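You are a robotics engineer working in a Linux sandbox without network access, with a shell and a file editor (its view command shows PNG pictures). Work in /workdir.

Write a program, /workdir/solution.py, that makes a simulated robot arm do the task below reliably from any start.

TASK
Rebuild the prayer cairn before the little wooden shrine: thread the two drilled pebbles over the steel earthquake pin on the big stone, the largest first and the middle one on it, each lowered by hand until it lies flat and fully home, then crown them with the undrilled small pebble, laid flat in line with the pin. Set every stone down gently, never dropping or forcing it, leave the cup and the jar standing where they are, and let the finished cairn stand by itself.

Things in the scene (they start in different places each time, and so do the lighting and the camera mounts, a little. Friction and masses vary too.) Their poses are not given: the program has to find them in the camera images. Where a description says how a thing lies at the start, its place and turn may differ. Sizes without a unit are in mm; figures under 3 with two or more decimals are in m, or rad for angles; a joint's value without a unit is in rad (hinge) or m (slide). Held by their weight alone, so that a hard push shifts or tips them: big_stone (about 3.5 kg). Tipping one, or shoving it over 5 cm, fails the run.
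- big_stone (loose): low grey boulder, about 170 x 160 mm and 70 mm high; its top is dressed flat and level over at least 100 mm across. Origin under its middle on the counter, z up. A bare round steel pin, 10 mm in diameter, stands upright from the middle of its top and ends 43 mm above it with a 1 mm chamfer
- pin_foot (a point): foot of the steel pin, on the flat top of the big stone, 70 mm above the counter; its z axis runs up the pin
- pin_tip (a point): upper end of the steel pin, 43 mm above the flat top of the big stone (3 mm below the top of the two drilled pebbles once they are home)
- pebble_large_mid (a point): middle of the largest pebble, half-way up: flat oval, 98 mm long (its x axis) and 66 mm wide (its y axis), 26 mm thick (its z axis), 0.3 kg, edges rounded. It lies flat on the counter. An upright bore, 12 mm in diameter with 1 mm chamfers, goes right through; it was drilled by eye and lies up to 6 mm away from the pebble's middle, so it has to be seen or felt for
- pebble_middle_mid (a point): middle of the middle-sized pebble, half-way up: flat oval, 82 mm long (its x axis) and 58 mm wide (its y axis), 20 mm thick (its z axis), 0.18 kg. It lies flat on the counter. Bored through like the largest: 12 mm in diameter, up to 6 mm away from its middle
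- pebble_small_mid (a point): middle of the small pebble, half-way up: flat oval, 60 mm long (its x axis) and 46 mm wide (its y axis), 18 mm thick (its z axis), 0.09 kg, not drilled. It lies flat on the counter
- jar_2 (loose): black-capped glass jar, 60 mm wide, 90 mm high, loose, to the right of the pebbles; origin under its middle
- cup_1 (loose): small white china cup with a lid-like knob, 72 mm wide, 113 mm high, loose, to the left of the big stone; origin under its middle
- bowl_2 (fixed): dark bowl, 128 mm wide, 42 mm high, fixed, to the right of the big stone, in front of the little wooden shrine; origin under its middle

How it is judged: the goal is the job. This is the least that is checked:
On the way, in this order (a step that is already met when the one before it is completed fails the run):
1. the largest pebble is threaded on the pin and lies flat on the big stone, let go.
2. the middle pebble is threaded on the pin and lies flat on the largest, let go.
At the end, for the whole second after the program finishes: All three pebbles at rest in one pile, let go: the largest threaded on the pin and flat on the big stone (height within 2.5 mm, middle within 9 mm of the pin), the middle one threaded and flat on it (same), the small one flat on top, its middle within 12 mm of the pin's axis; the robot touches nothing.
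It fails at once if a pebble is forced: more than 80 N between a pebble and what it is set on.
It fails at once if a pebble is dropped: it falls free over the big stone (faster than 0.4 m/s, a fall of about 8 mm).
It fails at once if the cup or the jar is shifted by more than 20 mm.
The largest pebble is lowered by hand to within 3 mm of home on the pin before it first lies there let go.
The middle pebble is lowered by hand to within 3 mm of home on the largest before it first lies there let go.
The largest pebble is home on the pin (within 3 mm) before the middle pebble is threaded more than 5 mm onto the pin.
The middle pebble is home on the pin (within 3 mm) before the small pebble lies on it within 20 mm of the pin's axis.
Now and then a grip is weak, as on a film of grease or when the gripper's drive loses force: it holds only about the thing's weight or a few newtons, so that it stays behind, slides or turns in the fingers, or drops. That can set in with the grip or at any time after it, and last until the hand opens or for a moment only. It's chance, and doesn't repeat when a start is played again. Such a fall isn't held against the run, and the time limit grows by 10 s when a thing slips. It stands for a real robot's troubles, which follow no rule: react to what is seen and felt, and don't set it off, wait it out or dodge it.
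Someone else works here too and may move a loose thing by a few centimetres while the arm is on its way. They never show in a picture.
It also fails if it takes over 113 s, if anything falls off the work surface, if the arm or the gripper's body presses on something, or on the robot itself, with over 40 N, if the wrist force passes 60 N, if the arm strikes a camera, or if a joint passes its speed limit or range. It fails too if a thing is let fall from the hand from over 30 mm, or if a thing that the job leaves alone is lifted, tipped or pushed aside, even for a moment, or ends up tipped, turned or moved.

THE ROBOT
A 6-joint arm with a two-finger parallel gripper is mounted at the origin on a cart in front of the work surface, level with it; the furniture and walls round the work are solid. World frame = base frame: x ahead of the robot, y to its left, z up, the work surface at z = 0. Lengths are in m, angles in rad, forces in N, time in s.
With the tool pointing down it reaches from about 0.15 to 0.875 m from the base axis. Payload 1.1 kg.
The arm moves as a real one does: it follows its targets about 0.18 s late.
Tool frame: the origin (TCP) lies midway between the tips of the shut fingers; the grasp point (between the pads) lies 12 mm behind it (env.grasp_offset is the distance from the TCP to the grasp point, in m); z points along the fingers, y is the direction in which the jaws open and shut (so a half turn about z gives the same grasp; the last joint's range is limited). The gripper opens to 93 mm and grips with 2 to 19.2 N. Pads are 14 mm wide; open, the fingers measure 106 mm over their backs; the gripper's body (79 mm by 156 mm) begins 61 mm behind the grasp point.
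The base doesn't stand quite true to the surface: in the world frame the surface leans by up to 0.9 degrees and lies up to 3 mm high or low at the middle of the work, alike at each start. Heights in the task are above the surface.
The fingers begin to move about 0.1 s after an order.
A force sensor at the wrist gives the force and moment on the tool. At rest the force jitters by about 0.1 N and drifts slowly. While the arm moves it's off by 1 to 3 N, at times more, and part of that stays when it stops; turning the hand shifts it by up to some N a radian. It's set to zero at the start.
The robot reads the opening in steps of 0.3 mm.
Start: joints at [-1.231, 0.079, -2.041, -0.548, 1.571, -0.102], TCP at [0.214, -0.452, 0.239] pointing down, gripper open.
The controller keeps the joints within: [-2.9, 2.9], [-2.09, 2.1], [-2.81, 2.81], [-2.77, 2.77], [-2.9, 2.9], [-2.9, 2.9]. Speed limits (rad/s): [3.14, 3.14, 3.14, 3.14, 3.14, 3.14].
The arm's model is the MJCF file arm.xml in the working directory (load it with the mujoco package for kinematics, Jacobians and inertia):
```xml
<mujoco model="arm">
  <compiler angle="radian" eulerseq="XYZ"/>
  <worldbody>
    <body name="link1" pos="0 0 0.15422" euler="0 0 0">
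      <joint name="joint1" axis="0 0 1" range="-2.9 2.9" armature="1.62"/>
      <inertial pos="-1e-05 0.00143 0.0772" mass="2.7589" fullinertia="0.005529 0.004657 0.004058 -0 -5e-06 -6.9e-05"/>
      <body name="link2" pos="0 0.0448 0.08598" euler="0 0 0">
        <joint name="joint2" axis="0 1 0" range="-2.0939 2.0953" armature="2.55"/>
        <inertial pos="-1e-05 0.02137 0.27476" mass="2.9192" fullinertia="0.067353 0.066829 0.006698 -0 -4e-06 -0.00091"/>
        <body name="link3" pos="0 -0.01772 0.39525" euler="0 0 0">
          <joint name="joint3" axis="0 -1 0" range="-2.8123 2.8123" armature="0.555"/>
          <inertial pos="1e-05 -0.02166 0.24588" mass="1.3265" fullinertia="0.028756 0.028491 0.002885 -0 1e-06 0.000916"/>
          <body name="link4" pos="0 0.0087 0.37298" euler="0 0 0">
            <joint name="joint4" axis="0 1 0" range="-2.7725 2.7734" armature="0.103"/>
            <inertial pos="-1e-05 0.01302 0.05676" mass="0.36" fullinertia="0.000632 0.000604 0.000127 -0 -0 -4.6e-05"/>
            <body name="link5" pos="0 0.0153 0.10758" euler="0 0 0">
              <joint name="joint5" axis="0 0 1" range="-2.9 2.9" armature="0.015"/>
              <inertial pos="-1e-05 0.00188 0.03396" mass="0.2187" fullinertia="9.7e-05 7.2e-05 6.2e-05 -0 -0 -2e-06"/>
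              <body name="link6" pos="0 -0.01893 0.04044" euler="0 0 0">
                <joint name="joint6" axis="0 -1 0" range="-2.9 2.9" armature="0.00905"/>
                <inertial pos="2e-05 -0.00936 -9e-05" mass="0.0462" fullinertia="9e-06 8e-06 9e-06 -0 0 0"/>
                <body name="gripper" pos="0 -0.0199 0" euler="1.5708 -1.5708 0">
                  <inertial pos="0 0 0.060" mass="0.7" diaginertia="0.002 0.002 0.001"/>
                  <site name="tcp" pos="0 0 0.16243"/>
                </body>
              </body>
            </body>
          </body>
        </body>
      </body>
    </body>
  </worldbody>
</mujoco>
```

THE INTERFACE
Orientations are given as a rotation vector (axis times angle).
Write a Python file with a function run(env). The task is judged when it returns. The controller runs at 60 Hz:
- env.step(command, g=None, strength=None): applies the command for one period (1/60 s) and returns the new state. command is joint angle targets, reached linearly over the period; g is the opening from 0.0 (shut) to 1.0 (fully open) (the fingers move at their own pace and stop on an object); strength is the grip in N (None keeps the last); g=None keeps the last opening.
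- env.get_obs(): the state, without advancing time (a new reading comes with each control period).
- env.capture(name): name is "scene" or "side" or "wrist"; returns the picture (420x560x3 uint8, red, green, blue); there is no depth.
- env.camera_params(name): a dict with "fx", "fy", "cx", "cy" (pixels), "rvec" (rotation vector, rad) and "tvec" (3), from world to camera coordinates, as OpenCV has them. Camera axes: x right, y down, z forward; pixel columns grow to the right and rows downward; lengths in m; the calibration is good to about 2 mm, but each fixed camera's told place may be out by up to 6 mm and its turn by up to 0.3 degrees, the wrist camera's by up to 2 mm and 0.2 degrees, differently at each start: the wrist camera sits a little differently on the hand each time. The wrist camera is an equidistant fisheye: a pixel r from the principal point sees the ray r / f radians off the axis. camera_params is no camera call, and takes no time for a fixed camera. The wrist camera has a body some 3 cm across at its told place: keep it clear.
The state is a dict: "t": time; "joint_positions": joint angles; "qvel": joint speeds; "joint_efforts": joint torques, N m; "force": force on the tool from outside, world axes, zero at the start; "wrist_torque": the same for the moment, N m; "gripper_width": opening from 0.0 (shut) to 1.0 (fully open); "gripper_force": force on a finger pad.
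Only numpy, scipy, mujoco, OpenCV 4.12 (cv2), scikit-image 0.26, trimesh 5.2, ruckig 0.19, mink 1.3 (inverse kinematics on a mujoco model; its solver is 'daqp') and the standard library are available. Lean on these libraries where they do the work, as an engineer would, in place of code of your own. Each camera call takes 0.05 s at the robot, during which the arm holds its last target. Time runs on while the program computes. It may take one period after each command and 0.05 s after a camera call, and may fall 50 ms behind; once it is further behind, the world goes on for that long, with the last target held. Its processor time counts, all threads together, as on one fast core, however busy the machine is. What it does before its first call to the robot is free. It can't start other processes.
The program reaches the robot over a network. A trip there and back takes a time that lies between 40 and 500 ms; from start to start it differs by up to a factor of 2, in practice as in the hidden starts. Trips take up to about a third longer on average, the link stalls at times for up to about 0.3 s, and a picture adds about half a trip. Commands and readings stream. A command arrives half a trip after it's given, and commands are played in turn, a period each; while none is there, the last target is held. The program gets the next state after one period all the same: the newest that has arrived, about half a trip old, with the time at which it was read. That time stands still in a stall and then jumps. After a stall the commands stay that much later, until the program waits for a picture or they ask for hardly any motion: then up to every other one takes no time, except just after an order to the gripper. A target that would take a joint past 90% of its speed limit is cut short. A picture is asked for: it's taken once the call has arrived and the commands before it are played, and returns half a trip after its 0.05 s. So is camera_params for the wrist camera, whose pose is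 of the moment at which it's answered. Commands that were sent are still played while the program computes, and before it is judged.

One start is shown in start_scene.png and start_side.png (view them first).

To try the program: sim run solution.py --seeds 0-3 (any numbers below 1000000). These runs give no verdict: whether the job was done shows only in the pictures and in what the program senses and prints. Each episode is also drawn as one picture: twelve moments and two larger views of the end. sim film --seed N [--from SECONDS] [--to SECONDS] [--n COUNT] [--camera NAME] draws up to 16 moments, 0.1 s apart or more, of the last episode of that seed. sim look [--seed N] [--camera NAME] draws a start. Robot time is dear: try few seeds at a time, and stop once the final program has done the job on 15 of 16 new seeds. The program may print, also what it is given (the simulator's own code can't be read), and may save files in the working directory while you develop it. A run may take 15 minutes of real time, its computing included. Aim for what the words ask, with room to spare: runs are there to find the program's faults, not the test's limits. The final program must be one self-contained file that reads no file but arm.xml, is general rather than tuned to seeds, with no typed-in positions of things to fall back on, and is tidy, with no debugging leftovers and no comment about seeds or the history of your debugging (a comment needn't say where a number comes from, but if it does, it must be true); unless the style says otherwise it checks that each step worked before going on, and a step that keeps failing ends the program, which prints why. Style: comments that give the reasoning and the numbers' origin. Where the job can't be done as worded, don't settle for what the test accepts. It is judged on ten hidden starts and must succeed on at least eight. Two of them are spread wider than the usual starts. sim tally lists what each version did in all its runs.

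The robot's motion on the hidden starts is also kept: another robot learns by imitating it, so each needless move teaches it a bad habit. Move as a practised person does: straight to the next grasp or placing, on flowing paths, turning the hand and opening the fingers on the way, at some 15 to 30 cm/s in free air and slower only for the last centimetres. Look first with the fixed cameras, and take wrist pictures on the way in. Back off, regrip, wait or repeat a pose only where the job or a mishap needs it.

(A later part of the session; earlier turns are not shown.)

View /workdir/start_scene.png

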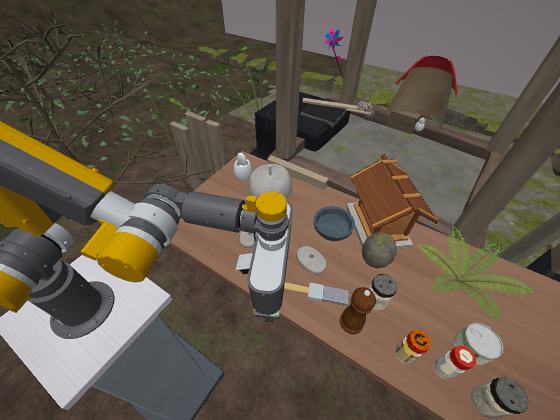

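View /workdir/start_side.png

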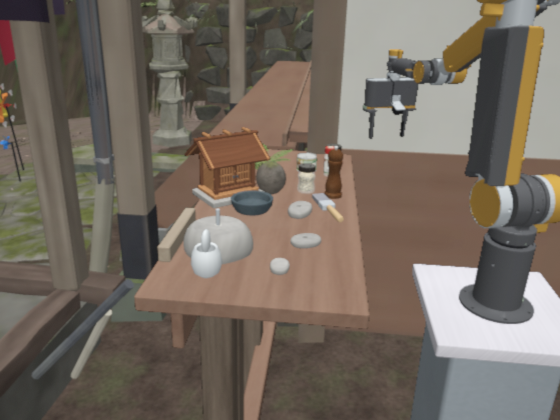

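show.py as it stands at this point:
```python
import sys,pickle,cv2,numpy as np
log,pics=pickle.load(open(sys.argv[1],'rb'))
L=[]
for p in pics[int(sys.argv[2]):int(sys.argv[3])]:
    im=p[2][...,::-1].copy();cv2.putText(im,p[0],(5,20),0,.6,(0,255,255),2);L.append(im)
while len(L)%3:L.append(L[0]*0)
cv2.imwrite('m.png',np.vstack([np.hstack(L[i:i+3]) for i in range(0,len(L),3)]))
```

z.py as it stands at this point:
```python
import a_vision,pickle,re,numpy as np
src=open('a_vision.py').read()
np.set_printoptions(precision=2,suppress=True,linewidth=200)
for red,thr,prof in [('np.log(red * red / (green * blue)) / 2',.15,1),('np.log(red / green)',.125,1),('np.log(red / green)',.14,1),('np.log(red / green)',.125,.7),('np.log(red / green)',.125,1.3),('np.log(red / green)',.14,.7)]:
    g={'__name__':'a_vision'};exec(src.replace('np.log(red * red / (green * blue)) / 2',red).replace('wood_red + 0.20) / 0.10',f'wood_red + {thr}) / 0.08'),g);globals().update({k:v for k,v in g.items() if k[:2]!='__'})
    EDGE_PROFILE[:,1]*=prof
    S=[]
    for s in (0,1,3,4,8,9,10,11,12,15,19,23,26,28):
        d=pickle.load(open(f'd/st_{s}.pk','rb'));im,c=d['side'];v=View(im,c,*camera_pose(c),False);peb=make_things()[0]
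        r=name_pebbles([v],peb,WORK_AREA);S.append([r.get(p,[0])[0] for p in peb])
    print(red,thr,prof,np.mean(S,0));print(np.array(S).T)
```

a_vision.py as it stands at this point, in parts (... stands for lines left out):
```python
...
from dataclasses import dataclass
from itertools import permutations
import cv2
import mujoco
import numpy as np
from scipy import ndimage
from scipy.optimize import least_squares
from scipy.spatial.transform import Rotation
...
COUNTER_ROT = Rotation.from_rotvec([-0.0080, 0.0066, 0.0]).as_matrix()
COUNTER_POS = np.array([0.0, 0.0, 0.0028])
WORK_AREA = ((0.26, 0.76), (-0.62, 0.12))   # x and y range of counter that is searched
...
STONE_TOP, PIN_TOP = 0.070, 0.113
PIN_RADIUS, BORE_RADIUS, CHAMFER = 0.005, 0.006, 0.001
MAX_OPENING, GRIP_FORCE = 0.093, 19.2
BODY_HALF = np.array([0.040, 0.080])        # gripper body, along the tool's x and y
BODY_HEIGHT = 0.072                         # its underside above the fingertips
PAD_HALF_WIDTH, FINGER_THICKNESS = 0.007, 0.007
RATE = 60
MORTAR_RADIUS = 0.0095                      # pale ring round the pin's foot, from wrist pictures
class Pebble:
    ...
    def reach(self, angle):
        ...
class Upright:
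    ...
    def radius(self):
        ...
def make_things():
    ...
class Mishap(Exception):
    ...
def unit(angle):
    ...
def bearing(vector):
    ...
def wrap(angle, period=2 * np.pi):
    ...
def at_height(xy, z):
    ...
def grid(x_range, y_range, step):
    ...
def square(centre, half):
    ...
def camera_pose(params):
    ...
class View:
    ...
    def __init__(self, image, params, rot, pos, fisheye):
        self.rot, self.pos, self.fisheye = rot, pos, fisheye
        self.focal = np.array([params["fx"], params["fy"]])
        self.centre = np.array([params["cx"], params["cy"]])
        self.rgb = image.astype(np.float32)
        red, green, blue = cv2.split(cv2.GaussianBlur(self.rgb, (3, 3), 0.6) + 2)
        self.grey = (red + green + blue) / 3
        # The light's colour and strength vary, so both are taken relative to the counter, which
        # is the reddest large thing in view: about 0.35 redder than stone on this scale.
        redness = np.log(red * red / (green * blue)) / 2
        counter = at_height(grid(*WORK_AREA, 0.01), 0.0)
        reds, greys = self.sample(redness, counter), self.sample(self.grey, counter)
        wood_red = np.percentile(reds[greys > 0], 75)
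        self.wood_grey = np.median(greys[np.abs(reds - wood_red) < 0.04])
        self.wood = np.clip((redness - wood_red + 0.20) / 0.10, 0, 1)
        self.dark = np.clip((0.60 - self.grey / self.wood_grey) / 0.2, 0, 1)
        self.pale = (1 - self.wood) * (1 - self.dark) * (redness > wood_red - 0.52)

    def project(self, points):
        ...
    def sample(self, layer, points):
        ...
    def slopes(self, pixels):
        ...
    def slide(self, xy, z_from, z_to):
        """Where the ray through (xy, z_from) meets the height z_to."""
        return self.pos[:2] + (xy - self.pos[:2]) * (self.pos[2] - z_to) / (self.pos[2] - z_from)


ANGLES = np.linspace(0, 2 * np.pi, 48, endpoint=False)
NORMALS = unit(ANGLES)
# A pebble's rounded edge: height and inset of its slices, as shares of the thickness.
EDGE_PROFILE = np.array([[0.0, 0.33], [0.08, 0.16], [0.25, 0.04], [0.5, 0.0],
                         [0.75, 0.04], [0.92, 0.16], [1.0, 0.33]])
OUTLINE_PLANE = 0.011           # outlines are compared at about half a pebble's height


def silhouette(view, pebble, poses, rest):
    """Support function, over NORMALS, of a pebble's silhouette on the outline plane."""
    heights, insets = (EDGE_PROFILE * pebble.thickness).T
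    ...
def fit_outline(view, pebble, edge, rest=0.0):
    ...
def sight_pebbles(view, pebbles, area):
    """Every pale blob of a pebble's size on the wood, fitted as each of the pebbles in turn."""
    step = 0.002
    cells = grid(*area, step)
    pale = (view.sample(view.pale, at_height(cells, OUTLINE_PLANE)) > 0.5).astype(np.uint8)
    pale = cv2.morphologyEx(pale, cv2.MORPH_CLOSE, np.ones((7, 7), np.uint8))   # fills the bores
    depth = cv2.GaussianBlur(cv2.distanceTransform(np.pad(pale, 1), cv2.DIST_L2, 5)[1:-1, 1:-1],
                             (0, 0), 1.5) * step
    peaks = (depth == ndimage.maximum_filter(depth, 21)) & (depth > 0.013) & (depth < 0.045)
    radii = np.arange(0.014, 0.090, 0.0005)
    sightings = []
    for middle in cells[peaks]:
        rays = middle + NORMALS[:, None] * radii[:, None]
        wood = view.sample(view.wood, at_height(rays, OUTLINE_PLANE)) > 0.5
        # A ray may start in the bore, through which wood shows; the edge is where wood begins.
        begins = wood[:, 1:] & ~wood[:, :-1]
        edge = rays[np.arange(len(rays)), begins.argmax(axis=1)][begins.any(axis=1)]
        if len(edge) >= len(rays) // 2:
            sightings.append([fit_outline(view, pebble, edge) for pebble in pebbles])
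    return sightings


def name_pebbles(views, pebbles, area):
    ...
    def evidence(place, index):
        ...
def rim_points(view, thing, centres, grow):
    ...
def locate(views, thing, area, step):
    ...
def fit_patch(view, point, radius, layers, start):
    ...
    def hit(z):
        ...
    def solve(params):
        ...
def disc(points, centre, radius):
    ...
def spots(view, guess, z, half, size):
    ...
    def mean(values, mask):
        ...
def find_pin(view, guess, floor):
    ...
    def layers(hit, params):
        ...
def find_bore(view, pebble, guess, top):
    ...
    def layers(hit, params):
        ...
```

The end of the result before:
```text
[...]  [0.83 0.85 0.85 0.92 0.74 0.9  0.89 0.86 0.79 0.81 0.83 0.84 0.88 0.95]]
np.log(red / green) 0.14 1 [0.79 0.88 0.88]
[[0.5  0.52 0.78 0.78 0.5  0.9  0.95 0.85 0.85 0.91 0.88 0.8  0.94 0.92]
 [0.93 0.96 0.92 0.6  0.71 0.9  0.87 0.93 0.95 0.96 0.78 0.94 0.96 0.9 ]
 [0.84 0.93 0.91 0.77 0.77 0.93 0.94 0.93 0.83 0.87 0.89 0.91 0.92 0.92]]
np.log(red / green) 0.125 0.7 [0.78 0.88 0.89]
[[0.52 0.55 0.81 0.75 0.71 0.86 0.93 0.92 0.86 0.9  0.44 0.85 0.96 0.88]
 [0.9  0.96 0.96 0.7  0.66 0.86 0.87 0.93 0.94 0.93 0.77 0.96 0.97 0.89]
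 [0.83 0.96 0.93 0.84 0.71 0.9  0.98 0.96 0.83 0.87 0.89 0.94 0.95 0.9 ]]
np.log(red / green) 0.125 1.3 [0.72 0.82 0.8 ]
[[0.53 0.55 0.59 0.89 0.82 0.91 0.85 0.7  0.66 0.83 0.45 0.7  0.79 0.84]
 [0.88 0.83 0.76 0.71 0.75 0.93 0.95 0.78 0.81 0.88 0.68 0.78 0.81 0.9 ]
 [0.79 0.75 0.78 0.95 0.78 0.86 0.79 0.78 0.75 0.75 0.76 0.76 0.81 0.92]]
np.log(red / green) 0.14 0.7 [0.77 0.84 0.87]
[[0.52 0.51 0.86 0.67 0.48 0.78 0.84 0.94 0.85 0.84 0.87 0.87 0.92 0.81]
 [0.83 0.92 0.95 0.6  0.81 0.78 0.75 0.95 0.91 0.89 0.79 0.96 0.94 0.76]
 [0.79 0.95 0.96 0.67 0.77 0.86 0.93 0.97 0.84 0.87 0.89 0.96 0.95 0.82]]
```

```bash
cd /workdir; python - <<'E'
s=open('a_vision.py').read()
s=s.replace('np.log(red * red / (green * blue)) / 2','np.log(red / green)').replace('wood_red + 0.20) / 0.10','wood_red + 0.125) / 0.08').replace('depth < 0.045','depth < 0.060')
s=s.replace('about 0.35 redder than stone on this scale.','0.15 to 0.25 redder than stone on this scale.').replace('wood_red - 0.52','wood_red - 0.36')
s=s.replace('''[[0.0, 0.33], [0.08, 0.16], [0.25, 0.04], [0.5, 0.0],
                         [0.75, 0.04], [0.92, 0.16], [1.0, 0.33]]''','''[[0.0, 0.30], [0.08, 0.14], [0.25, 0.035], [0.5, 0.0],
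                         [0.75, 0.035], [0.92, 0.14], [1.0, 0.30]]''')
open('a_vision.py','w').write(s)
E
OMP_NUM_THREADS=1 python t1.py
cat > b_motion.py <<'E'
# ---------------------------------------------------------------------------------- moving

FREE_SPEED = 0.28           # in free air
TURN_SPEED = 1.7            # rad/s of the hand, about half the joints' limit
DOWN = np.diag([1.0, -1.0, -1.0])


class Arm:
    """Streams hand poses to the robot and keeps its newest state."""

    def __init__(self, env):
        self.env = env
        self.model = mujoco.MjModel.from_xml_path("arm.xml")
        self.data = mujoco.MjData(self.model)
        self.state = env.get_obs()
        self.joints = np.array(self.state["joint_positions"])
        self.target = self.pose
        self.opening = MAX_OPENING
        self.watch = None       # called after every step; raises Mishap to stop the move
        self.optics = {}

    def tool(self, joints):
        """Rotation and position of the tool in the counter's frame."""
        self.data.qpos[:] = joints
        mujoco.mj_kinematics(self.model, self.data)
        return (COUNTER_ROT.T @ self.data.site_xmat[0].reshape(3, 3),
                COUNTER_ROT.T @ (self.data.site_xpos[0] - COUNTER_POS))

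    @property
    def pose(self):
        joints = self.state["joint_positions"]
        rot, pos = self.tool(joints)
        rough = joints[0] - joints[5]       # keeps the yaw continuous past a half turn
        return np.append(pos, rough + wrap(bearing(rot[:2, 0]) - rough))

    @property
    def force(self):
        return COUNTER_ROT.T @ self.state["force"]

    @property
    def gap(self):
        return self.state["gripper_width"] * MAX_OPENING

    def step(self, pose):
        """Command a pose for one period. Poses follow closely, so two Newton steps suffice."""
        wanted = Rotation.from_euler("z", pose[3]).as_matrix() @ DOWN
        jacobian = np.zeros((6, 6))
        for _ in range(2):
            rot, pos = self.tool(self.joints)
            mujoco.mj_comPos(self.model, self.data)
            mujoco.mj_jacSite(self.model, self.data, jacobian[:3], jacobian[3:], 0)
            turn = Rotation.from_matrix(wanted @ rot.T).as_rotvec()
            error = np.concatenate([COUNTER_ROT @ (pose[:3] - pos), COUNTER_ROT @ turn])
            self.joints = self.joints + np.linalg.solve(jacobian, error)
        self.target = np.array(pose)
        self.state = self.env.step(self.joints, self.opening / MAX_OPENING, GRIP_FORCE)
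        if self.watch:
            self.watch()

    def route(self, legs, blend=0.4):
        """Poses, a period apart, along legs of (pose, speed).

        Smoothing the constant-speed legs over `blend` seconds rounds the corners and the
        changes of speed, so the hand flows through without stopping.
        """
        poses, times = [self.target], [0.0]
        for pose, speed in legs:
            change = pose - poses[-1]
            times.append(times[-1] + max(np.linalg.norm(change[:3]) / speed,
                                         abs(change[3]) / TURN_SPEED, 1e-3))
            poses.append(np.asarray(pose))
        window = np.hanning(int(blend * RATE) + 2)[1:-1]
        ticks = np.arange(2 - len(window), times[-1] * RATE + len(window)) / RATE
        return np.column_stack([np.convolve(np.interp(ticks, times, column), window / window.sum(),
                                            "valid") for column in np.transpose(poses)])

    def move(self, legs, blend=0.4):
        for pose in self.route(legs, blend):
            self.step(pose)

    def wait(self, done, limit):
        """Hold still until done() or for `limit` seconds; tells which."""
        for _ in range(int(limit * RATE)):
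            if done():
                return True
            self.step(self.target)
        return done()

    def arrive(self, within):
        """Let the arm, which runs behind its targets, catch up."""
        self.wait(lambda: np.linalg.norm((self.pose - self.target) * [1, 1, 1, 0.1]) < within, 1.5)

    def look(self, name):
        image = self.env.capture(name)
        self.state = self.env.get_obs()
        rot, pos = self.tool(self.state["joint_positions"])
        if name not in self.optics:
            params = self.env.camera_params(name)
            cam_rot, cam_pos = camera_pose(params)
            if name == "wrist":     # asked once, at rest; from then on it follows from the joints
                cam_rot, cam_pos = rot.T @ cam_rot, rot.T @ (cam_pos - pos)
            self.optics[name] = params, cam_rot, cam_pos
        params, cam_rot, cam_pos = self.optics[name]
        if name == "wrist":
            cam_rot, cam_pos = rot @ cam_rot, rot @ cam_pos + pos
        return View(image, params, cam_rot, cam_pos, name == "wrist")


def to_hand(pose, xy):
    """Coordinates ahead of and to the left of a hand pose."""
    return (xy - pose[..., :2]) @ np.array([unit(pose[3]), unit(pose[3] + np.pi / 2)]).T


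def from_hand(yaw, offset):
    return offset[0] * unit(yaw) + offset[1] * unit(yaw + np.pi / 2)


def box_distance(points, half):
    """Distance from points to a rectangle about the origin; negative inside."""
    beyond = np.abs(points) - half
    return np.linalg.norm(np.maximum(beyond, 0), axis=-1) + np.minimum(beyond.max(axis=-1), 0)


E
cat > c_job.py <<'E'
# ---------------------------------------------------------------------------------- the job

TIP_CLEARANCE = 0.004       # fingertips above a held pebble's underside; the pads span its equator
HOVER = 0.060               # fingertips above the counter for the picture before a grasp
STAND_OFF = 0.095           # the pin this far ahead shows clear of the held pebble, and aslant
HAND_RADIUS = 0.058         # open fingers, or the longest pebble, round the TCP


class Builder:
    def __init__(self, env):
        self.arm = Arm(env)
        self.pebbles, self.stone, self.cup, self.jar = make_things()

    def survey(self):
        """Find everything from where the arm starts. It hides part of the scene camera's view,
        which the wrist camera makes up for."""
        views = [self.arm.look(name) for name in ("side", "scene", "wrist")]
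        (x_range, (y_min, y_max)) = WORK_AREA
        _, self.stone.xy = locate(views[:2], self.stone, WORK_AREA, 0.012)
        _, self.cup.xy = locate(views[:2], self.cup, (x_range, (self.stone.xy[1], y_max)), 0.008)
        _, self.jar.xy = locate(views, self.jar, (x_range, (y_min, self.stone.xy[1])), 0.008)
        for pebble, (_, pose) in name_pebbles(views, self.pebbles, WORK_AREA).items():
            pebble.pose = pose

    def clear_height(self, points):
        """Lowest fingertip height at which the hand may pass over each of the points."""
        pile = max([STONE_TOP] + [p.home + p.thickness for p in self.pebbles if p.placed])
        discs = [(self.stone.xy, self.stone.radius - 0.01, STONE_TOP)]
        discs += [(t.xy, t.top_radius, t.top) for t in (self.stone, self.cup, self.jar)]
        if pile > STONE_TOP:
            discs.append((self.stone.xy, 0.055, pile))
        height = np.zeros(len(points))
        for xy, radius, top in discs:
            near = np.linalg.norm(points - xy, axis=1) < radius + HAND_RADIUS + 0.01
            height = np.maximum(height, near * (top + 0.02))
        return height

    def legs_to(self, goal, rise=0.0):
        """Straight up by `rise`, then straight to the goal, arching over whatever stands between."""
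        start = self.arm.target + [0, 0, rise, 0]
        shares = np.linspace(0, 1, 41)
        line = start + np.outer(shares, goal - start)
        need = np.minimum(self.clear_height(line[:, :2]), max(start[2], goal[2], PIN_TOP + 0.02))
        need[0], need[-1] = max(need[0], start[2]), max(need[-1], goal[2])
        legs, i = [(start, 0.15)], 0
        while True:             # walks the upper hull of the heights needed
            legs.append((np.array([*line[i, :2], need[i], line[i, 3]]), FREE_SPEED))
            if i == len(shares) - 1:
                return legs + [(goal, FREE_SPEED)]
            i += 1 + np.argmax((need[i + 1:] - need[i]) / (shares[i + 1:] - shares[i]))

    def plan_grasp(self, pebble, yaw_now):
        """The hand's yaw and opening. Across the pebble's width is best, but the gripper's long
        body has to clear the jar and the cup, and the fingers whatever lies near."""
        xy, axis = pebble.pose[:2], pebble.pose[2]
        others = [p.pose[:2] + NORMALS * p.reach(ANGLES - p.pose[2])[:, None]
                  for p in self.pebbles if p is not pebble and p.pose is not None and not p.placed]
        low = np.vstack(others + [t.xy + NORMALS * t.radius for t in (self.stone, self.cup, self.jar)])
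        tall = np.vstack([t.xy + NORMALS * t.top_radius for t in (self.stone, self.cup, self.jar)])
        to_pin = bearing(self.stone.xy - xy)
        options = []
        for skew in np.radians(np.arange(-180, 180, 5)):
            # The last joint stays well inside its range, and the camera away from the forearm.
            swivel = wrap(axis + skew - bearing(xy))
            span = 2 * pebble.reach(skew + np.pi / 2)
            if abs(swivel) > np.radians(135) or span > MAX_OPENING - 0.007:
                continue
            pose = np.array([*xy, 0.0, bearing(xy) + swivel])
            opening = min(span + 0.022, MAX_OPENING)
            fingers = [PAD_HALF_WIDTH + 0.004, opening / 2 + FINGER_THICKNESS]
            room = min(box_distance(to_hand(pose, tall), BODY_HALF).min(),
                       box_distance(to_hand(pose, low), fingers).min())
            turning = abs(pose[3] - yaw_now) + max(abs(pose[3] - to_pin) - 0.5, 0)
            # Pads that meet the outline aslant hold worse; 1 mm of missing room costs as much
            # as a radian of turning.
            cost = (6 * abs(np.sin(2 * skew)) + 4 * np.sin(skew) ** 2 + 0.5 * turning
                    + 500 * max(0.010 - room, 0))
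            options.append((cost, pose[3], opening, room))
        return min(options)[1:]

    def refresh(self, view, pebble):
        """Update the layout from a picture above a pebble: things may have been moved."""
        loose = [p for p in self.pebbles if not p.placed]
        area = square(pebble.pose[:2], 0.11)
        for thing in (self.cup, self.jar):
            if np.linalg.norm(thing.xy - pebble.pose[:2]) < 0.18:
                score, xy = locate([view], thing, square(thing.xy, 0.054), 0.004)
                print("  refresh", thing.name, round(score, 2), xy - thing.xy)
                if score > 0.55:
                    thing.xy = xy
        found = 0.0
        for fits in sight_pebbles(view, loose, area):
            index = int(np.argmax([score for score, _ in fits]))
            score, pose = fits[index]
            if score > 0.6:
                loose[index].pose = pose
                found = score if loose[index] is pebble else found
        print("  seen", round(found, 2), pebble.pose)
        return found

    def pick(self, pebble):
        arm = self.arm
        yaw, opening, _ = self.plan_grasp(pebble, arm.target[3])
        route = arm.route(self.legs_to(np.array([*pebble.pose[:2], HOVER, yaw]), self.rise))
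        for i, pose in enumerate(route):
            if i == len(route) // 2:
                arm.opening = opening
            arm.step(pose)
        arm.arrive(0.006)
        view = arm.look("wrist")
        if not self.refresh(view, pebble):
            raise Mishap("not seen")
        yaw, arm.opening, room = self.plan_grasp(pebble, arm.target[3])
        bore = find_bore(view, pebble, pebble.pose[:2], pebble.thickness) if pebble.drilled else None
        grasp = np.array([*pebble.pose[:2], TIP_CLEARANCE, yaw])
        print("  grasp", grasp, room, "bore", None if bore is None else (to_hand(grasp, bore[:2]) * 1e3, bore[2] * 1e3))
        above = grasp + [0, 0, pebble.thickness + 0.008, 0]
        arm.move([(above, 0.15), (grasp, 0.09)], 0.3)
        arm.opening = 0.0
        arm.wait(lambda: arm.state["gripper_force"] > 0.3 * GRIP_FORCE, 1.5)
        self.hang = arm.pose[2]
        print("  held", arm.gap * 1e3, self.hang * 1e3, arm.state["t"])

    def place(self, pebble):
        arm = self.arm
        to_pin = bearing(self.stone.xy - arm.target[:2])
        yaw = np.clip(arm.target[3], to_pin - 0.5, to_pin + 0.5)
        top = max(PIN_TOP, pebble.home)
        lookout = np.array([*(self.stone.xy - STAND_OFF * unit(yaw)), top + self.hang + 0.014, yaw])
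        arm.move(self.legs_to(lookout, 0.035))
        arm.arrive(0.003)
        view = arm.look("wrist")
        hand = arm.pose
        pin = find_pin(view, self.stone.xy, pebble.home)
        print("  pin", pin, self.stone.xy, arm.gap * 1e3, arm.state["t"])
        if pin is None:
            raise Mishap("no pin")
        self.stone.xy = pin
        offset = np.zeros(2)
        if pebble.drilled:
            bore = find_bore(view, pebble, hand[:2], hand[2] - self.hang + pebble.thickness)
            if bore is None:
                raise Mishap("no bore")
            offset = to_hand(hand, bore[:2])
            print("  bore", offset * 1e3, (bore[2] - hand[2] + self.hang) * 1e3)
        xy = pin - from_hand(yaw, offset)

        def at(z):
            return np.array([*xy, z + self.hang, yaw])

        free = arm.force
        legs = [(at(top + 0.010), 0.2), (at(top + 0.003), 0.04)]
        if pebble.drilled:
            legs += [(at(top - 0.004), 0.018), (at(pebble.home + 0.004), 0.045)]
        legs += [(at(pebble.home + 0.001), 0.02), (at(pebble.home - 0.004), 0.005)]
        for pose in arm.route(legs, 0.3):
            arm.step(pose)
            push = arm.force - free
            left = arm.pose[2] - self.hang - pebble.home
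            if left < 0.0025 and push[2] > 3:
                break
            if push[2] > 10:
                raise Mishap("jam")
        print("  seat", left * 1e3, push, arm.state["t"])
        held = arm.gap
        arm.opening = min(held + 0.018, MAX_OPENING)
        arm.target[2] = arm.pose[2]
        arm.wait(lambda: arm.gap > held + 0.002, 1.5)
        pebble.placed = True
        self.rise = max(PIN_TOP, pebble.home + pebble.thickness) + 0.015 - arm.target[2]

    def build(self):
        self.survey()
        self.rise = 0.0
        for pebble in self.pebbles:
            print(pebble.name, pebble.pose)
            self.pick(pebble)
            self.place(pebble)
        self.arm.move([(self.arm.target + [0, 0, 0.05, 0], 0.15)])
        self.arm.arrive(0.005)
        self.arm.look("wrist")


def run(env):
    try:
        Builder(env).build()
    except Mishap as trouble:
        print("Stopped:", trouble)
E
cat > wrapdev.txt <<'E'


_run = run
class _Rec:
    def __init__(s, env): s.e = env; s.log = []; s.pics = []; s.par = {}
    def step(s, q, g=None, st=None):
        o = s.e.step(q, g, st); s.log.append((np.array(q), g, o)); return o
    def get_obs(s): return s.e.get_obs()
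    def capture(s, n):
        im = s.e.capture(n); o = s.e.get_obs(); s.pics.append(("%s %.1f" % (n, o["t"]), n, im, s.par, o, len(s.log))); return im
    def camera_params(s, n):
        s.par[n] = s.e.camera_params(n); return s.par[n]
def run(env):
    import pickle, time, os
    np.set_printoptions(precision=4, suppress=True, linewidth=200)
    r = _Rec(env)
    try:
        _run(HOOK(r) if "HOOK" in globals() else r)
    finally:
        f = "d/r_%s.pk" % os.urandom(2).hex(); pickle.dump((r.log, r.pics), open(f, "wb")); print("saved", f)
E
cat > mk.sh <<'E'
cat a_vision.py b_motion.py c_job.py > solution.py; cat solution.py wrapdev.txt > dev.py
E
sh mk.sh; sim run dev.py --seeds 1
```

```text
0 ['0.84/0.84[ 0.418 -0.173  0.367]', '0.95/0.95[ 0.486 -0.083  2.409]', '0.86/0.84[ 0.372 -0.275  2.906]'] 0.42 0.61 0.57 [0.046 0.491 0.159]
1 ['0.90/0.88[0.487 0.015 0.209]', '0.97/0.95[ 0.452 -0.287  1.257]', '0.89/0.89[ 0.398 -0.142 -0.079]'] 0.62 0.56 0.66 [0.03  0.215 0.151]
3 ['0.82/0.74[ 0.436 -0.348  1.885]', '0.93/0.90[ 0.415 -0.202  2.592]', '0.92/0.88[ 0.493 -0.116  1.99 ]'] 0.56 0.66 0.42 [0.018 0.221 0.145]
4 ['0.85/0.85[ 0.442 -0.123  2.827]', '0.98/0.70[ 0.445 -0.45   0.995]', '0.93/0.90[ 0.378 -0.232  1.414]'] 0.59 0.61 0.60 [0.018 0.276 0.16 ]
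8 ['0.73/0.73[ 0.438 -0.169  1.388]', '0.79/0.70[ 0.348 -0.273  1.388]', '0.73/0.73[ 0.453 -0.044  1.649]'] 0.71 0.59 0.47 [0.018 0.186 0.161]
9 ['0.92/0.92[ 0.432 -0.024  1.335]', '0.94/0.94[ 0.396 -0.285  0.812]', '0.95/0.91[ 0.46  -0.4    2.801]'] 0.52 0.63 0.46 [0.019 0.213 0.162]
10 ['0.96/0.96[ 0.483 -0.309  1.492]', '0.94/0.94[ 0.445 -0.127  1.937]', '0.93/0.93[ 0.572 -0.055  0.262]'] 0.53 0.58 0.71 [0.02  0.32  0.147]
11 ['0.94/0.85[ 0.456 -0.258  2.173]', '0.89/0.89[ 0.475 -0.118  1.99 ]', '0.97/0.90[ 0.366 -0.318  0.524]'] 0.48 0.61 0.45 [0.022 0.292 0.171]
12 ['0.83/0.83[ 0.412 -0.16   2.33 ]', '0.92/0.92[ 0.342 -0.315  2.67 ]', '0.82/0.81[ 0.46  -0.25   2.278]'] 0.69 0.66 0.62 [0.028 0.304 0.177]
15 ['0.92/0.92[ 0.444 -0.211  1.492]', '0.95/0.95[ 0.569 -0.003  1.492]', '0.90/0.83[ 0.479 -0.378  1.518]'] 0.62 0.59 0.53 [0.021 0.61  0.185]
19 ['0.89/0.89[ 0.474 -0.056  0.497]', '0.95/0.75[ 0.442 -0.393  2.644]', '0.96/0.86[ 0.454 -0.298  0.995]'] 0.64 0.56 0.54 [0.026 0.358 0.181]
23 ['0.80/0.80[ 0.437 -0.301  2.251]', '0.93/0.92[0.516 0.008 1.649]', '0.94/0.88[ 0.372 -0.216  1.283]'] 0.56 0.69 0.73 [0.028 0.337 0.181]
26 ['0.93/0.93[ 0.491 -0.253  1.833]', '0.96/0.96[ 0.589 -0.042  2.304]', '0.91/0.91[ 0.401 -0.215  0.524]'] 0.57 0.62 0.74 [0.022 0.321 0.176]
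28 ['0.93/0.93[ 0.37  -0.251  0.759]', '0.95/0.95[ 0.555 -0.315  0.183]', '0.95/0.95[ 0.456 -0.146  1.152]'] 0.63 0.68 0.61 [0.027 0.343 0.173]
mid100 [ 452.367 -286.32    12.246] 0.055890798568725586 dict_values([(np.float64(0.9406658035527543), array([ 0.449, -0.288,  1.257]))])
mid60 [ 452.101 -286.509   15.614] 0.025545597076416016 dict_values([(np.float64(0.9653192156235143), array([ 0.448, -0.288,  1.257]))])
shut [ 449.854 -287.109   14.961] 0.03962850570678711 dict_values([(np.float64(0.5876843829752189), array([ 0.446, -0.289,  1.204]))])
pin_above [ 635.889 -158.01 ] 0.04499626159667969
pin_b [ 635.344 -157.341] 0.06318044662475586
pin_c [ 635.191 -157.158] 0.04047679901123047
pin_d [ 636.363 -157.772] 0.0549013614654541
seed 1: ran (19.28 s, 0.29 s of it while the program computed)
  peaks (forces smoothed over 0.04 s; joint_speed as a share of its limit): {'wrist_N': 39.27, 'joint_speed': 0.66}
  printed:
    large pebble [0.4872 0.0145 0.2094]
      refresh cup 0.72 [-0.006 -0.046]
      seen 0.93 [0.4825 0.0158 0.1833]
      grasp [0.4825 0.0158 0.004  0.1833] 0.0672467442356624 bore (array([ 3.2783, -2.9595]), np.float64(15.829809106096976))
      held 65.53344072164948 4.339599048423486 5.5583
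      pin [ 0.6373 -0.1581] [ 0.632 -0.164] 65.23282860824742 7.525
      bore [ 3.3193 -1.1208] 25.352493131030496
      seat 0.005318471130805191 [-2.2065  1.2593  3.3829] 10.2833
    middle pebble [ 0.4519 -0.287   1.2566]
      seen 0.96 [ 0.4441 -0.2903  1.2566]
      grasp [ 0.4441 -0.2903  0.004   1.2566] 0.08923806046695286 bore (array([ 2.699 , -3.0574]), np.float64(7.405707072086355))
      held 57.41691365979382 4.435809438765306 14.2083
      pin [ 0.6355 -0.1592] [ 0.6373 -0.1581] 0.6012242268041238 16.1083
      bore [2.2501 1.8331] 49.31836883163081
    Stopped: jam
    saved d/r_fb72.pk
seed 1 drawn, picture: /workdir/pics/film_16_1.png
1 run
```

```bash
cd /workdir; python show.py d/r_fb72.pk 2 12; cat lib.txt > tr.py; cat >> tr.py <<'E'
import sys
log,pics=pickle.load(open(sys.argv[1],'rb'));a,b,k=float(sys.argv[2]),float(sys.argv[3]),int(sys.argv[4])
def cz(p):return np.array([p[0],p[1],p[2]-.0028+.0066*p[0]+.008*p[1]])*1e3
for q,g,o in log[::k]:
    if a<=o['t']<=b:print('%.2f'%o['t'],cz(fk(q)[0]).round(1),cz(fk(o['joint_positions'])[0]).round(1),'g %.0f %.1f %.1f'%(g*93,o['gripper_width']*93,o['gripper_force']),o['force'].round(1),o['wrist_torque'].round(2))
E
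python tr.py d/r_fb72.pk 7.4 11 5;python tr.py d/r_fb72.pk 13.5 16 3
```

View /workdir/m.png

```text
7.59 [ 545.4 -128.2  131.3] [ 544.4 -127.6  131.2] g 0 65.2 19.2 [ 0.   0.5 -3.2] [0.01 0.   0.01]
7.67 [ 551.8 -130.1  131. ] [ 544.5 -127.7  131.3] g 0 65.2 19.2 [ 0.2  0.5 -3.1] [0.02 0.   0.01]
7.78 [ 565.3 -134.1  130.4] [ 544.5 -127.9  131.3] g 0 65.2 19.2 [ 0.2  0.4 -3.1] [ 0.02 -0.    0.02]
7.87 [ 581.3 -138.8  129.7] [ 544.8 -128.   131.3] g 0 65.2 19.2 [-0.2  0.7 -3.1] [0.03 0.03 0.01]
7.94 [ 597.2 -143.6  129. ] [ 546.8 -128.6  131.4] g 0 65.2 19.2 [-0.1  0.5 -2.6] [0.04 0.06 0.01]
8.03 [ 613.2 -148.3  128.3] [ 552.2 -130.4  131.3] g 0 65.2 19.2 [-0.7  1.5 -2.9] [0.04 0.06 0.01]
8.11 [ 627.1 -152.4  127.3] [ 561.  -133.3  131. ] g 0 65.2 19.2 [-0.4  1.  -2.9] [0.04 0.06 0.01]
8.19 [ 634.3 -154.5  125.1] [ 573.7 -137.5  130.5] g 0 65.2 19.2 [-0.1  1.6 -3.8] [0.04 0.03 0.01]
8.27 [ 635.4 -154.9  122.2] [ 586.7 -141.7  129.8] g 0 65.2 19.2 [-0.4  0.5 -3.2] [0.03 0.02 0.  ]
8.38 [ 635.4 -154.9  119.8] [ 606.4 -147.7  128.7] g 0 65.2 19.2 [ 0.4  0.5 -1.9] [ 0.01 -0.02  0.01]
8.43 [ 635.4 -155.   118.1] [ 616.1 -150.7  127.9] g 0 65.2 19.2 [ 1.1  0.6 -3. ] [-0.   -0.06  0.01]
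8.54 [ 635.4 -155.   116.6] [ 628.2 -154.3  125.2] g 0 65.2 19.2 [ 0.8  0.6 -3.5] [-0.01 -0.08  0.01]
8.62 [ 635.4 -155.   115.1] [ 631.8 -155.2  122.7] g 0 65.2 19.2 [ 0.6  0.8 -3.5] [ 0.   -0.04  0.01]
8.70 [ 635.4 -155.   113.1] [ 633.3 -155.2  120.3] g 0 65.2 19.2 [ 0.2  0.4 -3.5] [ 0.02 -0.    0.01]
8.78 [ 635.4 -155.   110.1] [ 634.3 -155.2  118.7] g 0 65.2 19.2 [ 0.4  0.7 -3.3] [ 0.02 -0.01  0.02]
8.87 [ 635.3 -155.   106.5] [ 634.9 -155.1  117.5] g 0 65.2 19.2 [-0.   0.4 -2.8] [ 0.01 -0.01  0.01]
8.93 [ 635.3 -155.1  102.7] [ 635.2 -155.1  116.4] g 0 65.2 19.2 [-0.1  0.5 -3.4] [0.01 0.   0.  ]
8.99 [ 635.3 -155.1   99. ] [ 635.5 -155.1  115.4] g 0 65.2 19.2 [ 0.2  0.6 -3.2] [ 0.02 -0.    0.01]
9.09 [ 635.3 -155.1   95.2] [ 636.  -154.9  113. ] g 0 65.2 19.2 [-1.3  1.9 -2.4] [0.31 0.29 0.01]
9.19 [ 635.2 -155.2   91.5] [ 635.8 -154.8  109. ] g 0 65.2 19.2 [-0.9  1.7 -2. ] [0.24 0.25 0.01]
9.28 [ 635.2 -155.2   87.7] [ 635.8 -154.8  104.8] g 0 65.2 19.2 [-0.5  1.8 -2.6] [0.19 0.17 0.  ]
9.37 [ 635.2 -155.2   84. ] [ 635.7 -154.8  101. ] g 0 65.2 19.2 [-0.4  0.8 -2.7] [0.15 0.13 0.  ]
9.45 [ 635.2 -155.3   80.4] [ 635.6 -154.8   97.2] g 0 65.2 19.2 [-0.3  1.3 -2.8] [0.13 0.09 0.01]
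9.54 [ 635.2 -155.3   77.7] [ 635.6 -154.8   93.1] g 0 65.2 19.2 [-0.1  1.3 -2.8] [0.1  0.06 0.01]
9.61 [ 635.1 -155.3   76. ] [ 635.6 -154.8   90.1] g 0 65.2 19.2 [-0.2  1.  -2.8] [0.07 0.03 0.01]
9.68 [ 635.1 -155.3   75.1] [ 635.5 -154.8   87.1] g 0 65.2 19.2 [ 0.6  0.7 -3.2] [0.04 0.01 0.01]
9.78 [ 635.1 -155.3   74.6] [ 635.4 -154.8   82.8] g 0 65.2 19.2 [-0.1  0.3 -2.7] [ 0.01 -0.    0.  ]
9.84 [ 635.1 -155.3   74.2] [ 635.3 -154.8   80.2] g 0 65.2 19.2 [ 0.3  0.4 -2.9] [ 0.03 -0.    0.01]
9.95 [ 635.1 -155.3   73.8] [ 635.2 -155.1   77.2] g 0 65.2 19.2 [ 0.1  0.4 -3.5] [ 0.02 -0.    0.01]
10.03 [ 635.1 -155.3   73.4] [ 635.2 -155.2   75.9] g 0 65.2 19.2 [ 0.3  0.6 -3.1] [0.05 0.03 0.01]
10.12 [ 635.1 -155.3   73. ] [ 635.1 -155.2   75.1] g 0 65.2 19.2 [ 0.1  0.9 -2.6] [0.07 0.04 0.01]
10.20 [ 635.1 -155.3   72.6] [ 635.1 -155.2   74.6] g 0 65.2 19.2 [ 0.3  0.9 -2.6] [0.1  0.06 0.01]
10.28 [ 635.1 -155.3   72.1] [ 635.2 -155.2   74.3] g 0 65.2 19.2 [-2.3  1.9  0.2] [ 0.21  0.53 -0.03]
10.35 [ 635.1 -155.3   74.3] [ 635.2 -155.3   74.3] g 83 65.2 19.2 [-4.1  2.5  2.1] [ 0.29  0.8  -0.04]
10.44 [ 635.1 -155.3   74.3] [ 635.3 -155.3   74.3] g 83 65.2 19.2 [-6.3  3.7  5.3] [ 0.42  1.26 -0.06]
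10.54 [ 635.1 -155.3   74.3] [ 635.3 -155.3   74.3] g 83 65.2 19.2 [-8.2  4.4  7.3] [ 0.5   1.59 -0.06]
10.61 [ 635.1 -155.3   74.3] [ 635.5 -155.3   74.3] g 83 66.4 0.0 [ 1.7  0.5 -0.6] [ 0.   -0.07  0.02]
10.71 [ 635.1 -155.3   74.5] [ 635.6 -155.6   74.4] g 83 80.3 0.0 [0.7 0.4 0.2] [ 0.02 -0.02  0.01]
10.74 [ 635.1 -155.3   76.5] [ 635.5 -155.6   74.3] g 83 81.8 0.0 [0.7 0.5 0. ] [ 0.02 -0.02  0.02]
10.86 [ 635.2 -155.2   82.7] [ 635.2 -155.5   74.1] g 83 83.0 0.0 [0.6 0.7 0.2] [ 0.01 -0.01  0.01]
10.96 [ 635.3 -155.1   93.3] [ 635.1 -155.4   74. ] g 83 83.3 0.0 [0.7 0.7 0.2] [ 0.01 -0.02  0.01]
13.53 [ 444.2 -290.2   17.3] [ 450.9 -287.7   53.9] g 80 80.0 0.0 [-0.3  1.4  0.4] [ 0.03 -0.01  0.01]
13.58 [ 444.2 -290.2   12.9] [ 449.6 -288.2   49.1] g 80 80.0 0.0 [-0.9  1.   0.4] [ 0.03 -0.01  0.01]
13.61 [ 444.1 -290.2    8.9] [ 448.8 -288.5   46.3] g 80 80.0 0.0 [-0.1  0.7  0.2] [0.03 0.   0.02]
13.66 [ 444.1 -290.3    6. ] [ 447.2 -288.9   40.3] g 80 80.0 0.0 [0.5 1.1 0.3] [ 0.03 -0.    0.02]
13.72 [ 444.1 -290.3    4.5] [ 445.5 -289.4   32.8] g 80 80.0 0.0 [-0.3  1.1 -0.6] [0.03 0.01 0.02]
13.78 [ 444.1 -290.3    4. ] [ 444.8 -289.7   27. ] g 80 80.0 0.0 [-0.4  0.8  0.1] [0.03 0.01 0.01]
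13.82 [ 444.1 -290.3    4. ] [ 444.5 -289.9   23.2] g 80 80.0 0.0 [ 0.3  1.2 -0.8] [0.03 0.   0.01]
13.87 [ 444.1 -290.3    4. ] [ 444.3 -290.    19.4] g 0 80.0 0.0 [ 0.2  1.3 -0.2] [0.03 0.   0.01]
13.90 [ 444.1 -290.3    4. ] [ 444.1 -290.    16.5] g 0 80.0 0.0 [ 0.   1.2 -0. ] [ 0.03 -0.01  0.02]
13.94 [ 444.1 -290.3    4. ] [ 443.8 -289.9   13. ] g 0 80.0 0.0 [-0.3  1.4 -0.2] [ 0.03 -0.01  0.01]
14.03 [ 444.1 -290.3    4. ] [ 443.3 -289.5    7.2] g 0 80.0 0.0 [-0.2  1.2 -0.3] [0.04 0.01 0.02]
14.07 [ 444.1 -290.3    4. ] [ 443.2 -289.5    5.7] g 0 80.0 0.0 [-0.1  1.5 -0. ] [ 0.03 -0.    0.02]
14.12 [ 444.1 -290.3    4. ] [ 443.2 -289.5    4.8] g 0 77.9 0.0 [-0.1  1.2 -0.2] [ 0.04 -0.    0.02]
14.18 [ 444.1 -290.3    4. ] [ 443.6 -289.8    4.4] g 0 63.7 2.8 [ 2.7 -1.  -2.5] [-0.35 -0.65  0.01]
14.22 [ 444.1 -290.3    4. ] [ 443.8 -290.     4.4] g 0 57.1 19.2 [-1.2  2.2  1.5] [0.17 0.2  0.  ]
14.27 [ 444.1 -290.3    4.2] [ 443.9 -290.1    4.4] g 0 57.1 19.2 [-0.7  2.   1.8] [0.17 0.18 0.01]
14.32 [ 444.1 -290.3    4.9] [ 444.  -290.1    4.4] g 0 57.1 19.2 [-1.2  2.4  2.6] [0.21 0.26 0.  ]
14.38 [ 444.1 -290.3    7. ] [ 444.1 -290.2    4.4] g 0 57.1 19.2 [-1.4  2.1  2.5] [0.2  0.26 0.01]
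14.43 [ 444.1 -290.2   10.7] [ 444.1 -290.3    4.4] g 0 57.1 16.8 [-1.1  1.9  1.3] [0.1  0.16 0.  ]
14.47 [ 444.2 -290.2   16.2] [ 444.1 -290.3    4.3] g 0 57.1 15.8 [-1.1  1.8  1.2] [0.09 0.14 0.01]
14.51 [ 444.7 -290.    22.9] [ 444.1 -290.3    4.2] g 0 57.1 15.7 [-1.   1.9  1.2] [ 0.08  0.14 -0.  ]
14.57 [ 446.4 -289.4   30.2] [ 444.1 -290.3    4.2] g 0 57.1 15.6 [-1.   1.7  1.1] [0.08 0.13 0.01]
14.61 [ 450.3 -288.1   37.7] [ 444.1 -290.3    4.2] g 0 57.1 15.6 [-1.1  1.6  1.3] [0.06 0.1  0.01]
14.66 [ 456.8 -286.    45.1] [ 443.9 -290.1    4.3] g 0 57.1 15.6 [ 0.1  1.2 -1.6] [ 0.01 -0.04  0.01]
14.72 [ 465.8 -283.1   52.6] [ 443.6 -289.9    5.8] g 0 57.1 15.6 [-0.3  1.2 -1.6] [0.05 0.02 0.01]
14.78 [ 476.3 -279.8   60. ] [ 443.8 -290.1   10.7] g 0 56.5 15.6 [-0.1  1.  -1.8] [0.05 0.04 0.02]
14.82 [ 487.6 -276.2   67.5] [ 444.5 -290.8   15.8] g 0 52.9 16.0 [-3.6  3.8 11.7] [0.44 0.82 0.01]
14.88 [ 498.9 -272.5   75. ] [ 445.9 -291.4   23.1] g 0 24.7 0.0 [-1.2  1.5  0.8] [0.08 0.1  0.01]
14.93 [ 510.2 -268.9   82.4] [ 447.2 -290.2   28.8] g 0 8.4 0.0 [-1.   0.6 -0.1] [0.02 0.04 0.02]
14.97 [ 521.6 -265.3   89.9] [ 450.2 -289.1   34.1] g 0 3.6 0.0 [-1.1  0.6  0.2] [0.03 0.04 0.01]
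15.02 [ 532.9 -261.6   97.3] [ 455.8 -287.4   41.1] g 0 1.2 0.0 [-1.   0.2  0.1] [0.01 0.03 0.  ]
15.07 [ 544.4 -258.   104.6] [ 464.8 -284.8   49.5] g 0 0.6 0.0 [-0.2  0.8  0.5] [0.02 0.02 0.02]
15.12 [ 555.9 -254.3  111.6] [ 472.4 -282.6   55.7] g 0 0.6 0.0 [-1.1  1.1 -0.3] [0.02 0.02 0.01]
15.17 [ 567.3 -250.6  117.9] [ 482.4 -279.5   63.1] g 0 0.6 0.0 [-0.6  0.7 -0.3] [0.02 0.01 0.01]
15.22 [ 577.7 -247.3  123.2] [ 494.8 -275.6   71.7] g 0 0.6 0.0 [-0.5  1.1 -0.9] [0.02 0.01 0.02]
15.28 [ 585.8 -244.7  127.2] [ 507.6 -271.5   80.3] g 0 0.6 0.0 [-0.5  2.1 -0.4] [ 0.03 -0.    0.01]
15.32 [ 591.2 -243.   129.7] [ 516.9 -268.6   86.5] g 0 0.6 0.0 [-0.1  1.  -0.9] [0.04 0.01 0.02]
15.37 [ 594.  -242.1  131. ] [ 526.3 -265.6   92.7] g 0 0.6 0.0 [0.3 0.2 0. ] [0.03 0.   0.01]
15.39 [ 594.9 -241.8  131.4] [ 532.  -263.8   96.3] g 0 0.6 0.0 [0.4 0.9 0.3] [0.03 0.01 0.02]
15.47 [ 595.1 -241.8  131.4] [ 549.3 -258.5  108.1] g 0 0.6 0.0 [-0.6  0.8  0. ] [ 0.02 -0.    0.02]
15.53 [ 595.1 -241.8  131.4] [ 562.1 -254.5  116.1] g 0 0.6 0.0 [-0.4  2.   0.7] [ 0.03 -0.02  0.01]
15.53 [ 595.1 -241.8  131.4] [ 563.9 -254.   117.1] g 0 0.6 0.0 [-0.2  1.8  0.4] [ 0.03 -0.02  0.01]
15.58 [ 595.1 -241.8  131.4] [ 573.2 -250.8  122.4] g 0 0.6 0.0 [-0.2  0.9 -0.2] [ 0.04 -0.04  0.01]
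15.68 [ 595.1 -241.8  131.4] [ 585.3 -246.4  128.7] g 0 0.6 0.0 [-0.1  1.8  0. ] [ 0.04 -0.04  0.02]
15.72 [ 595.1 -241.8  131.4] [ 589.1 -245.   130.5] g 0 0.6 0.0 [ 0.1  1.4 -0.2] [ 0.04 -0.03  0.02]
15.78 [ 595.1 -241.8  131.4] [ 591.3 -243.9  131.2] g 0 0.6 0.0 [ 0.2  1.5 -0.7] [ 0.04 -0.02  0.02]
15.82 [ 595.1 -241.8  131.4] [ 592.6 -243.3  131.5] g 0 0.6 0.0 [-0.1  1.5 -0.3] [ 0.04 -0.01  0.02]
```

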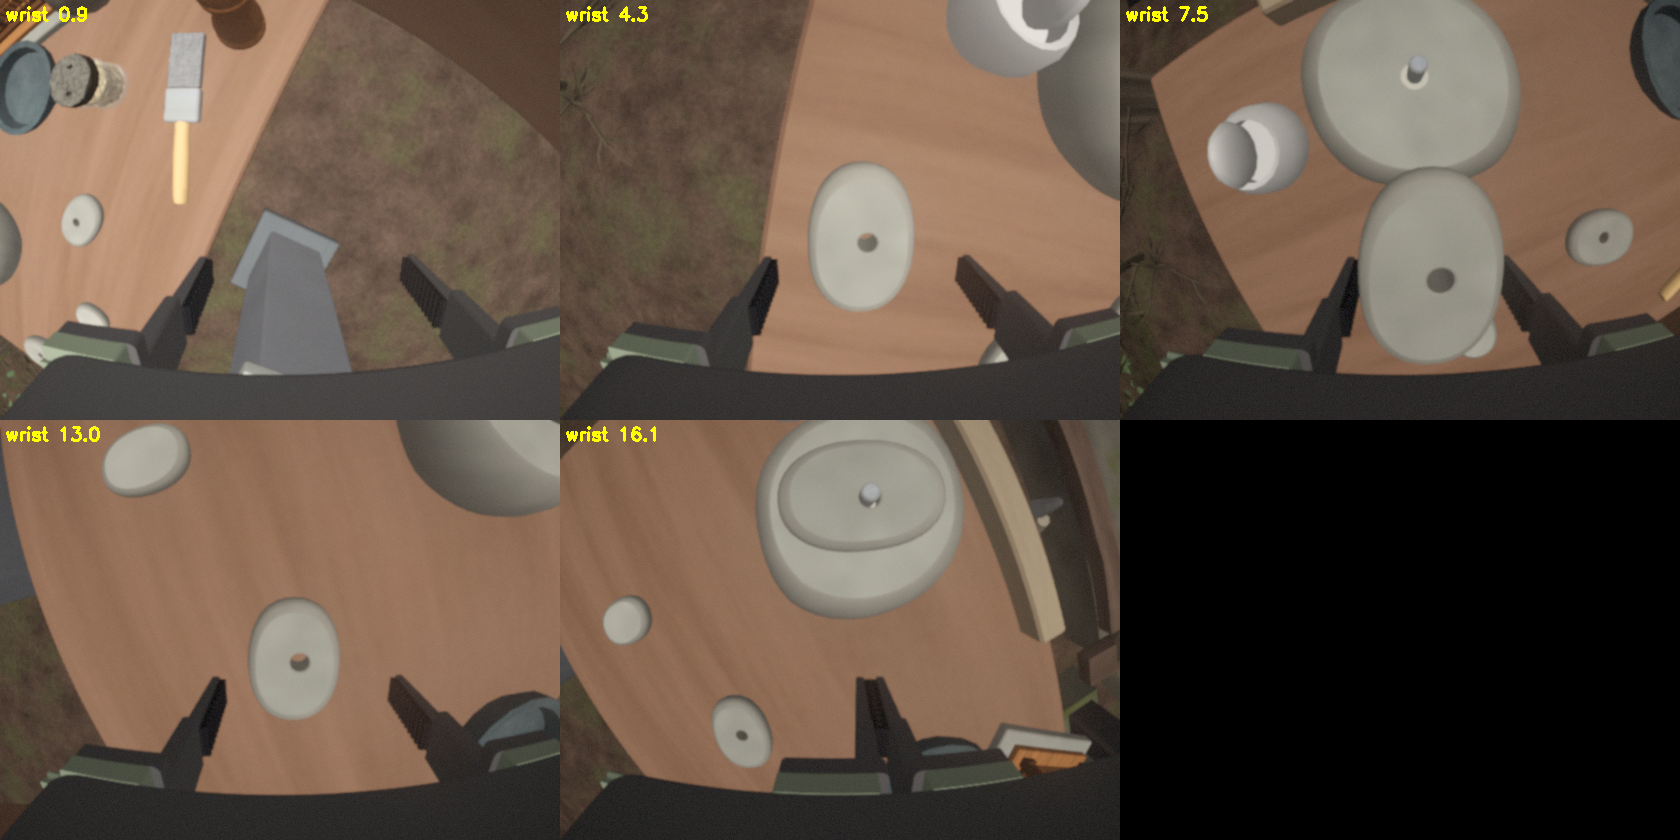

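```bash
cd /workdir; cat > dv.py <<'E'
from solution import *
import pickle,time,sys,glob
np.set_printoptions(precision=3,suppress=True,linewidth=200)
class E0:
    def get_obs(s):return {'joint_positions':np.array([-1.2313,0.0793,-2.0405,-0.5476,1.5708,-0.1023])}
arm=Arm(E0())
def views(f):
    log,pics=pickle.load(open(f,'rb'));out=[];m=None
    for tag,n,im,par,o,k in pics:
        r,p=camera_pose(par[n])
        if n=='wrist':
            R,P=arm.tool(o['joint_positions'])
            if m is None:m=R.T@r,R.T@(p-P)
            r,p=R@m[0],R@m[1]+P
        v=View(im,par[n],r,p,n=='wrist');v.tag=tag;arm.state=o;v.hand=arm.pose;v.k=k;v.o=o;out.append(v)
    return log,out
def draw(im,v,P,col=(0,255,255)):
    for u in v.project(P).reshape(-1,2):cv2.circle(im,tuple(np.round(u).astype(int)),1,col,-1)
E
cat > z.py <<'E'
from dv import *
log,vs=views('d/r_fb72.pk')
for v in vs[3:]:
    b=log[v.k-1][2];print(v.tag,b['t'],v.o['t'],(arm.tool(b['joint_positions'])[1]-v.hand[:3])*1e3,(arm.tool(log[v.k-1][0])[1]-v.hand[:3])*1e3)
peb,stone,cup,jar=make_things()
print(locate(vs[:2],cup,(WORK_AREA[0],(-.16,.12)),.008),locate(vs[4:5],cup,(WORK_AREA[0],(-.16,.12)),.004),locate(vs[3:4],cup,(WORK_AREA[0],(-.16,.12)),.004))
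for v in vs[:3]:
    r,g,b=cv2.split(v.rgb+2);red=np.log(r/g);v.pale=np.clip((red-.42)/.1,0,1)
for h in(.12,.14,.16,.18):
  mill=Upright('m',np.array([[0,.028],[h,.022]]),h,.03);print(h,locate(vs[:3],mill,((.26,.5),(-.8,-.4)),.004))
cv2.imwrite('m.png',np.hstack([v.pale*255 for v in vs[:3]]))
E
python z.py
```

```text
wrist 4.3 4.0 4.3 [-3.11  -3.37   1.461] [ 0.205  0.641 -0.461]
wrist 7.5 7.2083 7.525 [-1.084  1.795 -0.44 ] [ 0.184 -0.508  0.16 ]
wrist 13.0 12.7 13.0167 [ 2.591 -0.005  3.33 ] [-0.669  0.041 -0.932]
wrist 16.1 15.825 16.1083 [-2.038 -1.109  0.026] [0.491 0.437 0.009]
(np.float64(0.5510546565055847), array([ 0.636, -0.032])) (np.float64(1.0), array([ 0.636, -0.032])) (np.float64(0.9527578353881836), array([0.496, 0.02 ]))
0.12 (np.float64(0.21396072208881378), array([ 0.372, -0.752]))
0.14 (np.float64(0.16801961278542876), array([ 0.384, -0.748]))
0.16 (np.float64(0.23312786547467113), array([ 0.348, -0.596]))
0.18 (np.float64(0.17759317954732978), array([ 0.332, -0.588]))
[ WARN:0@2.647] global loadsave.cpp:1063 imwrite_ Unsupported depth image for selected encoder is fallbacked to CV_8U.
```

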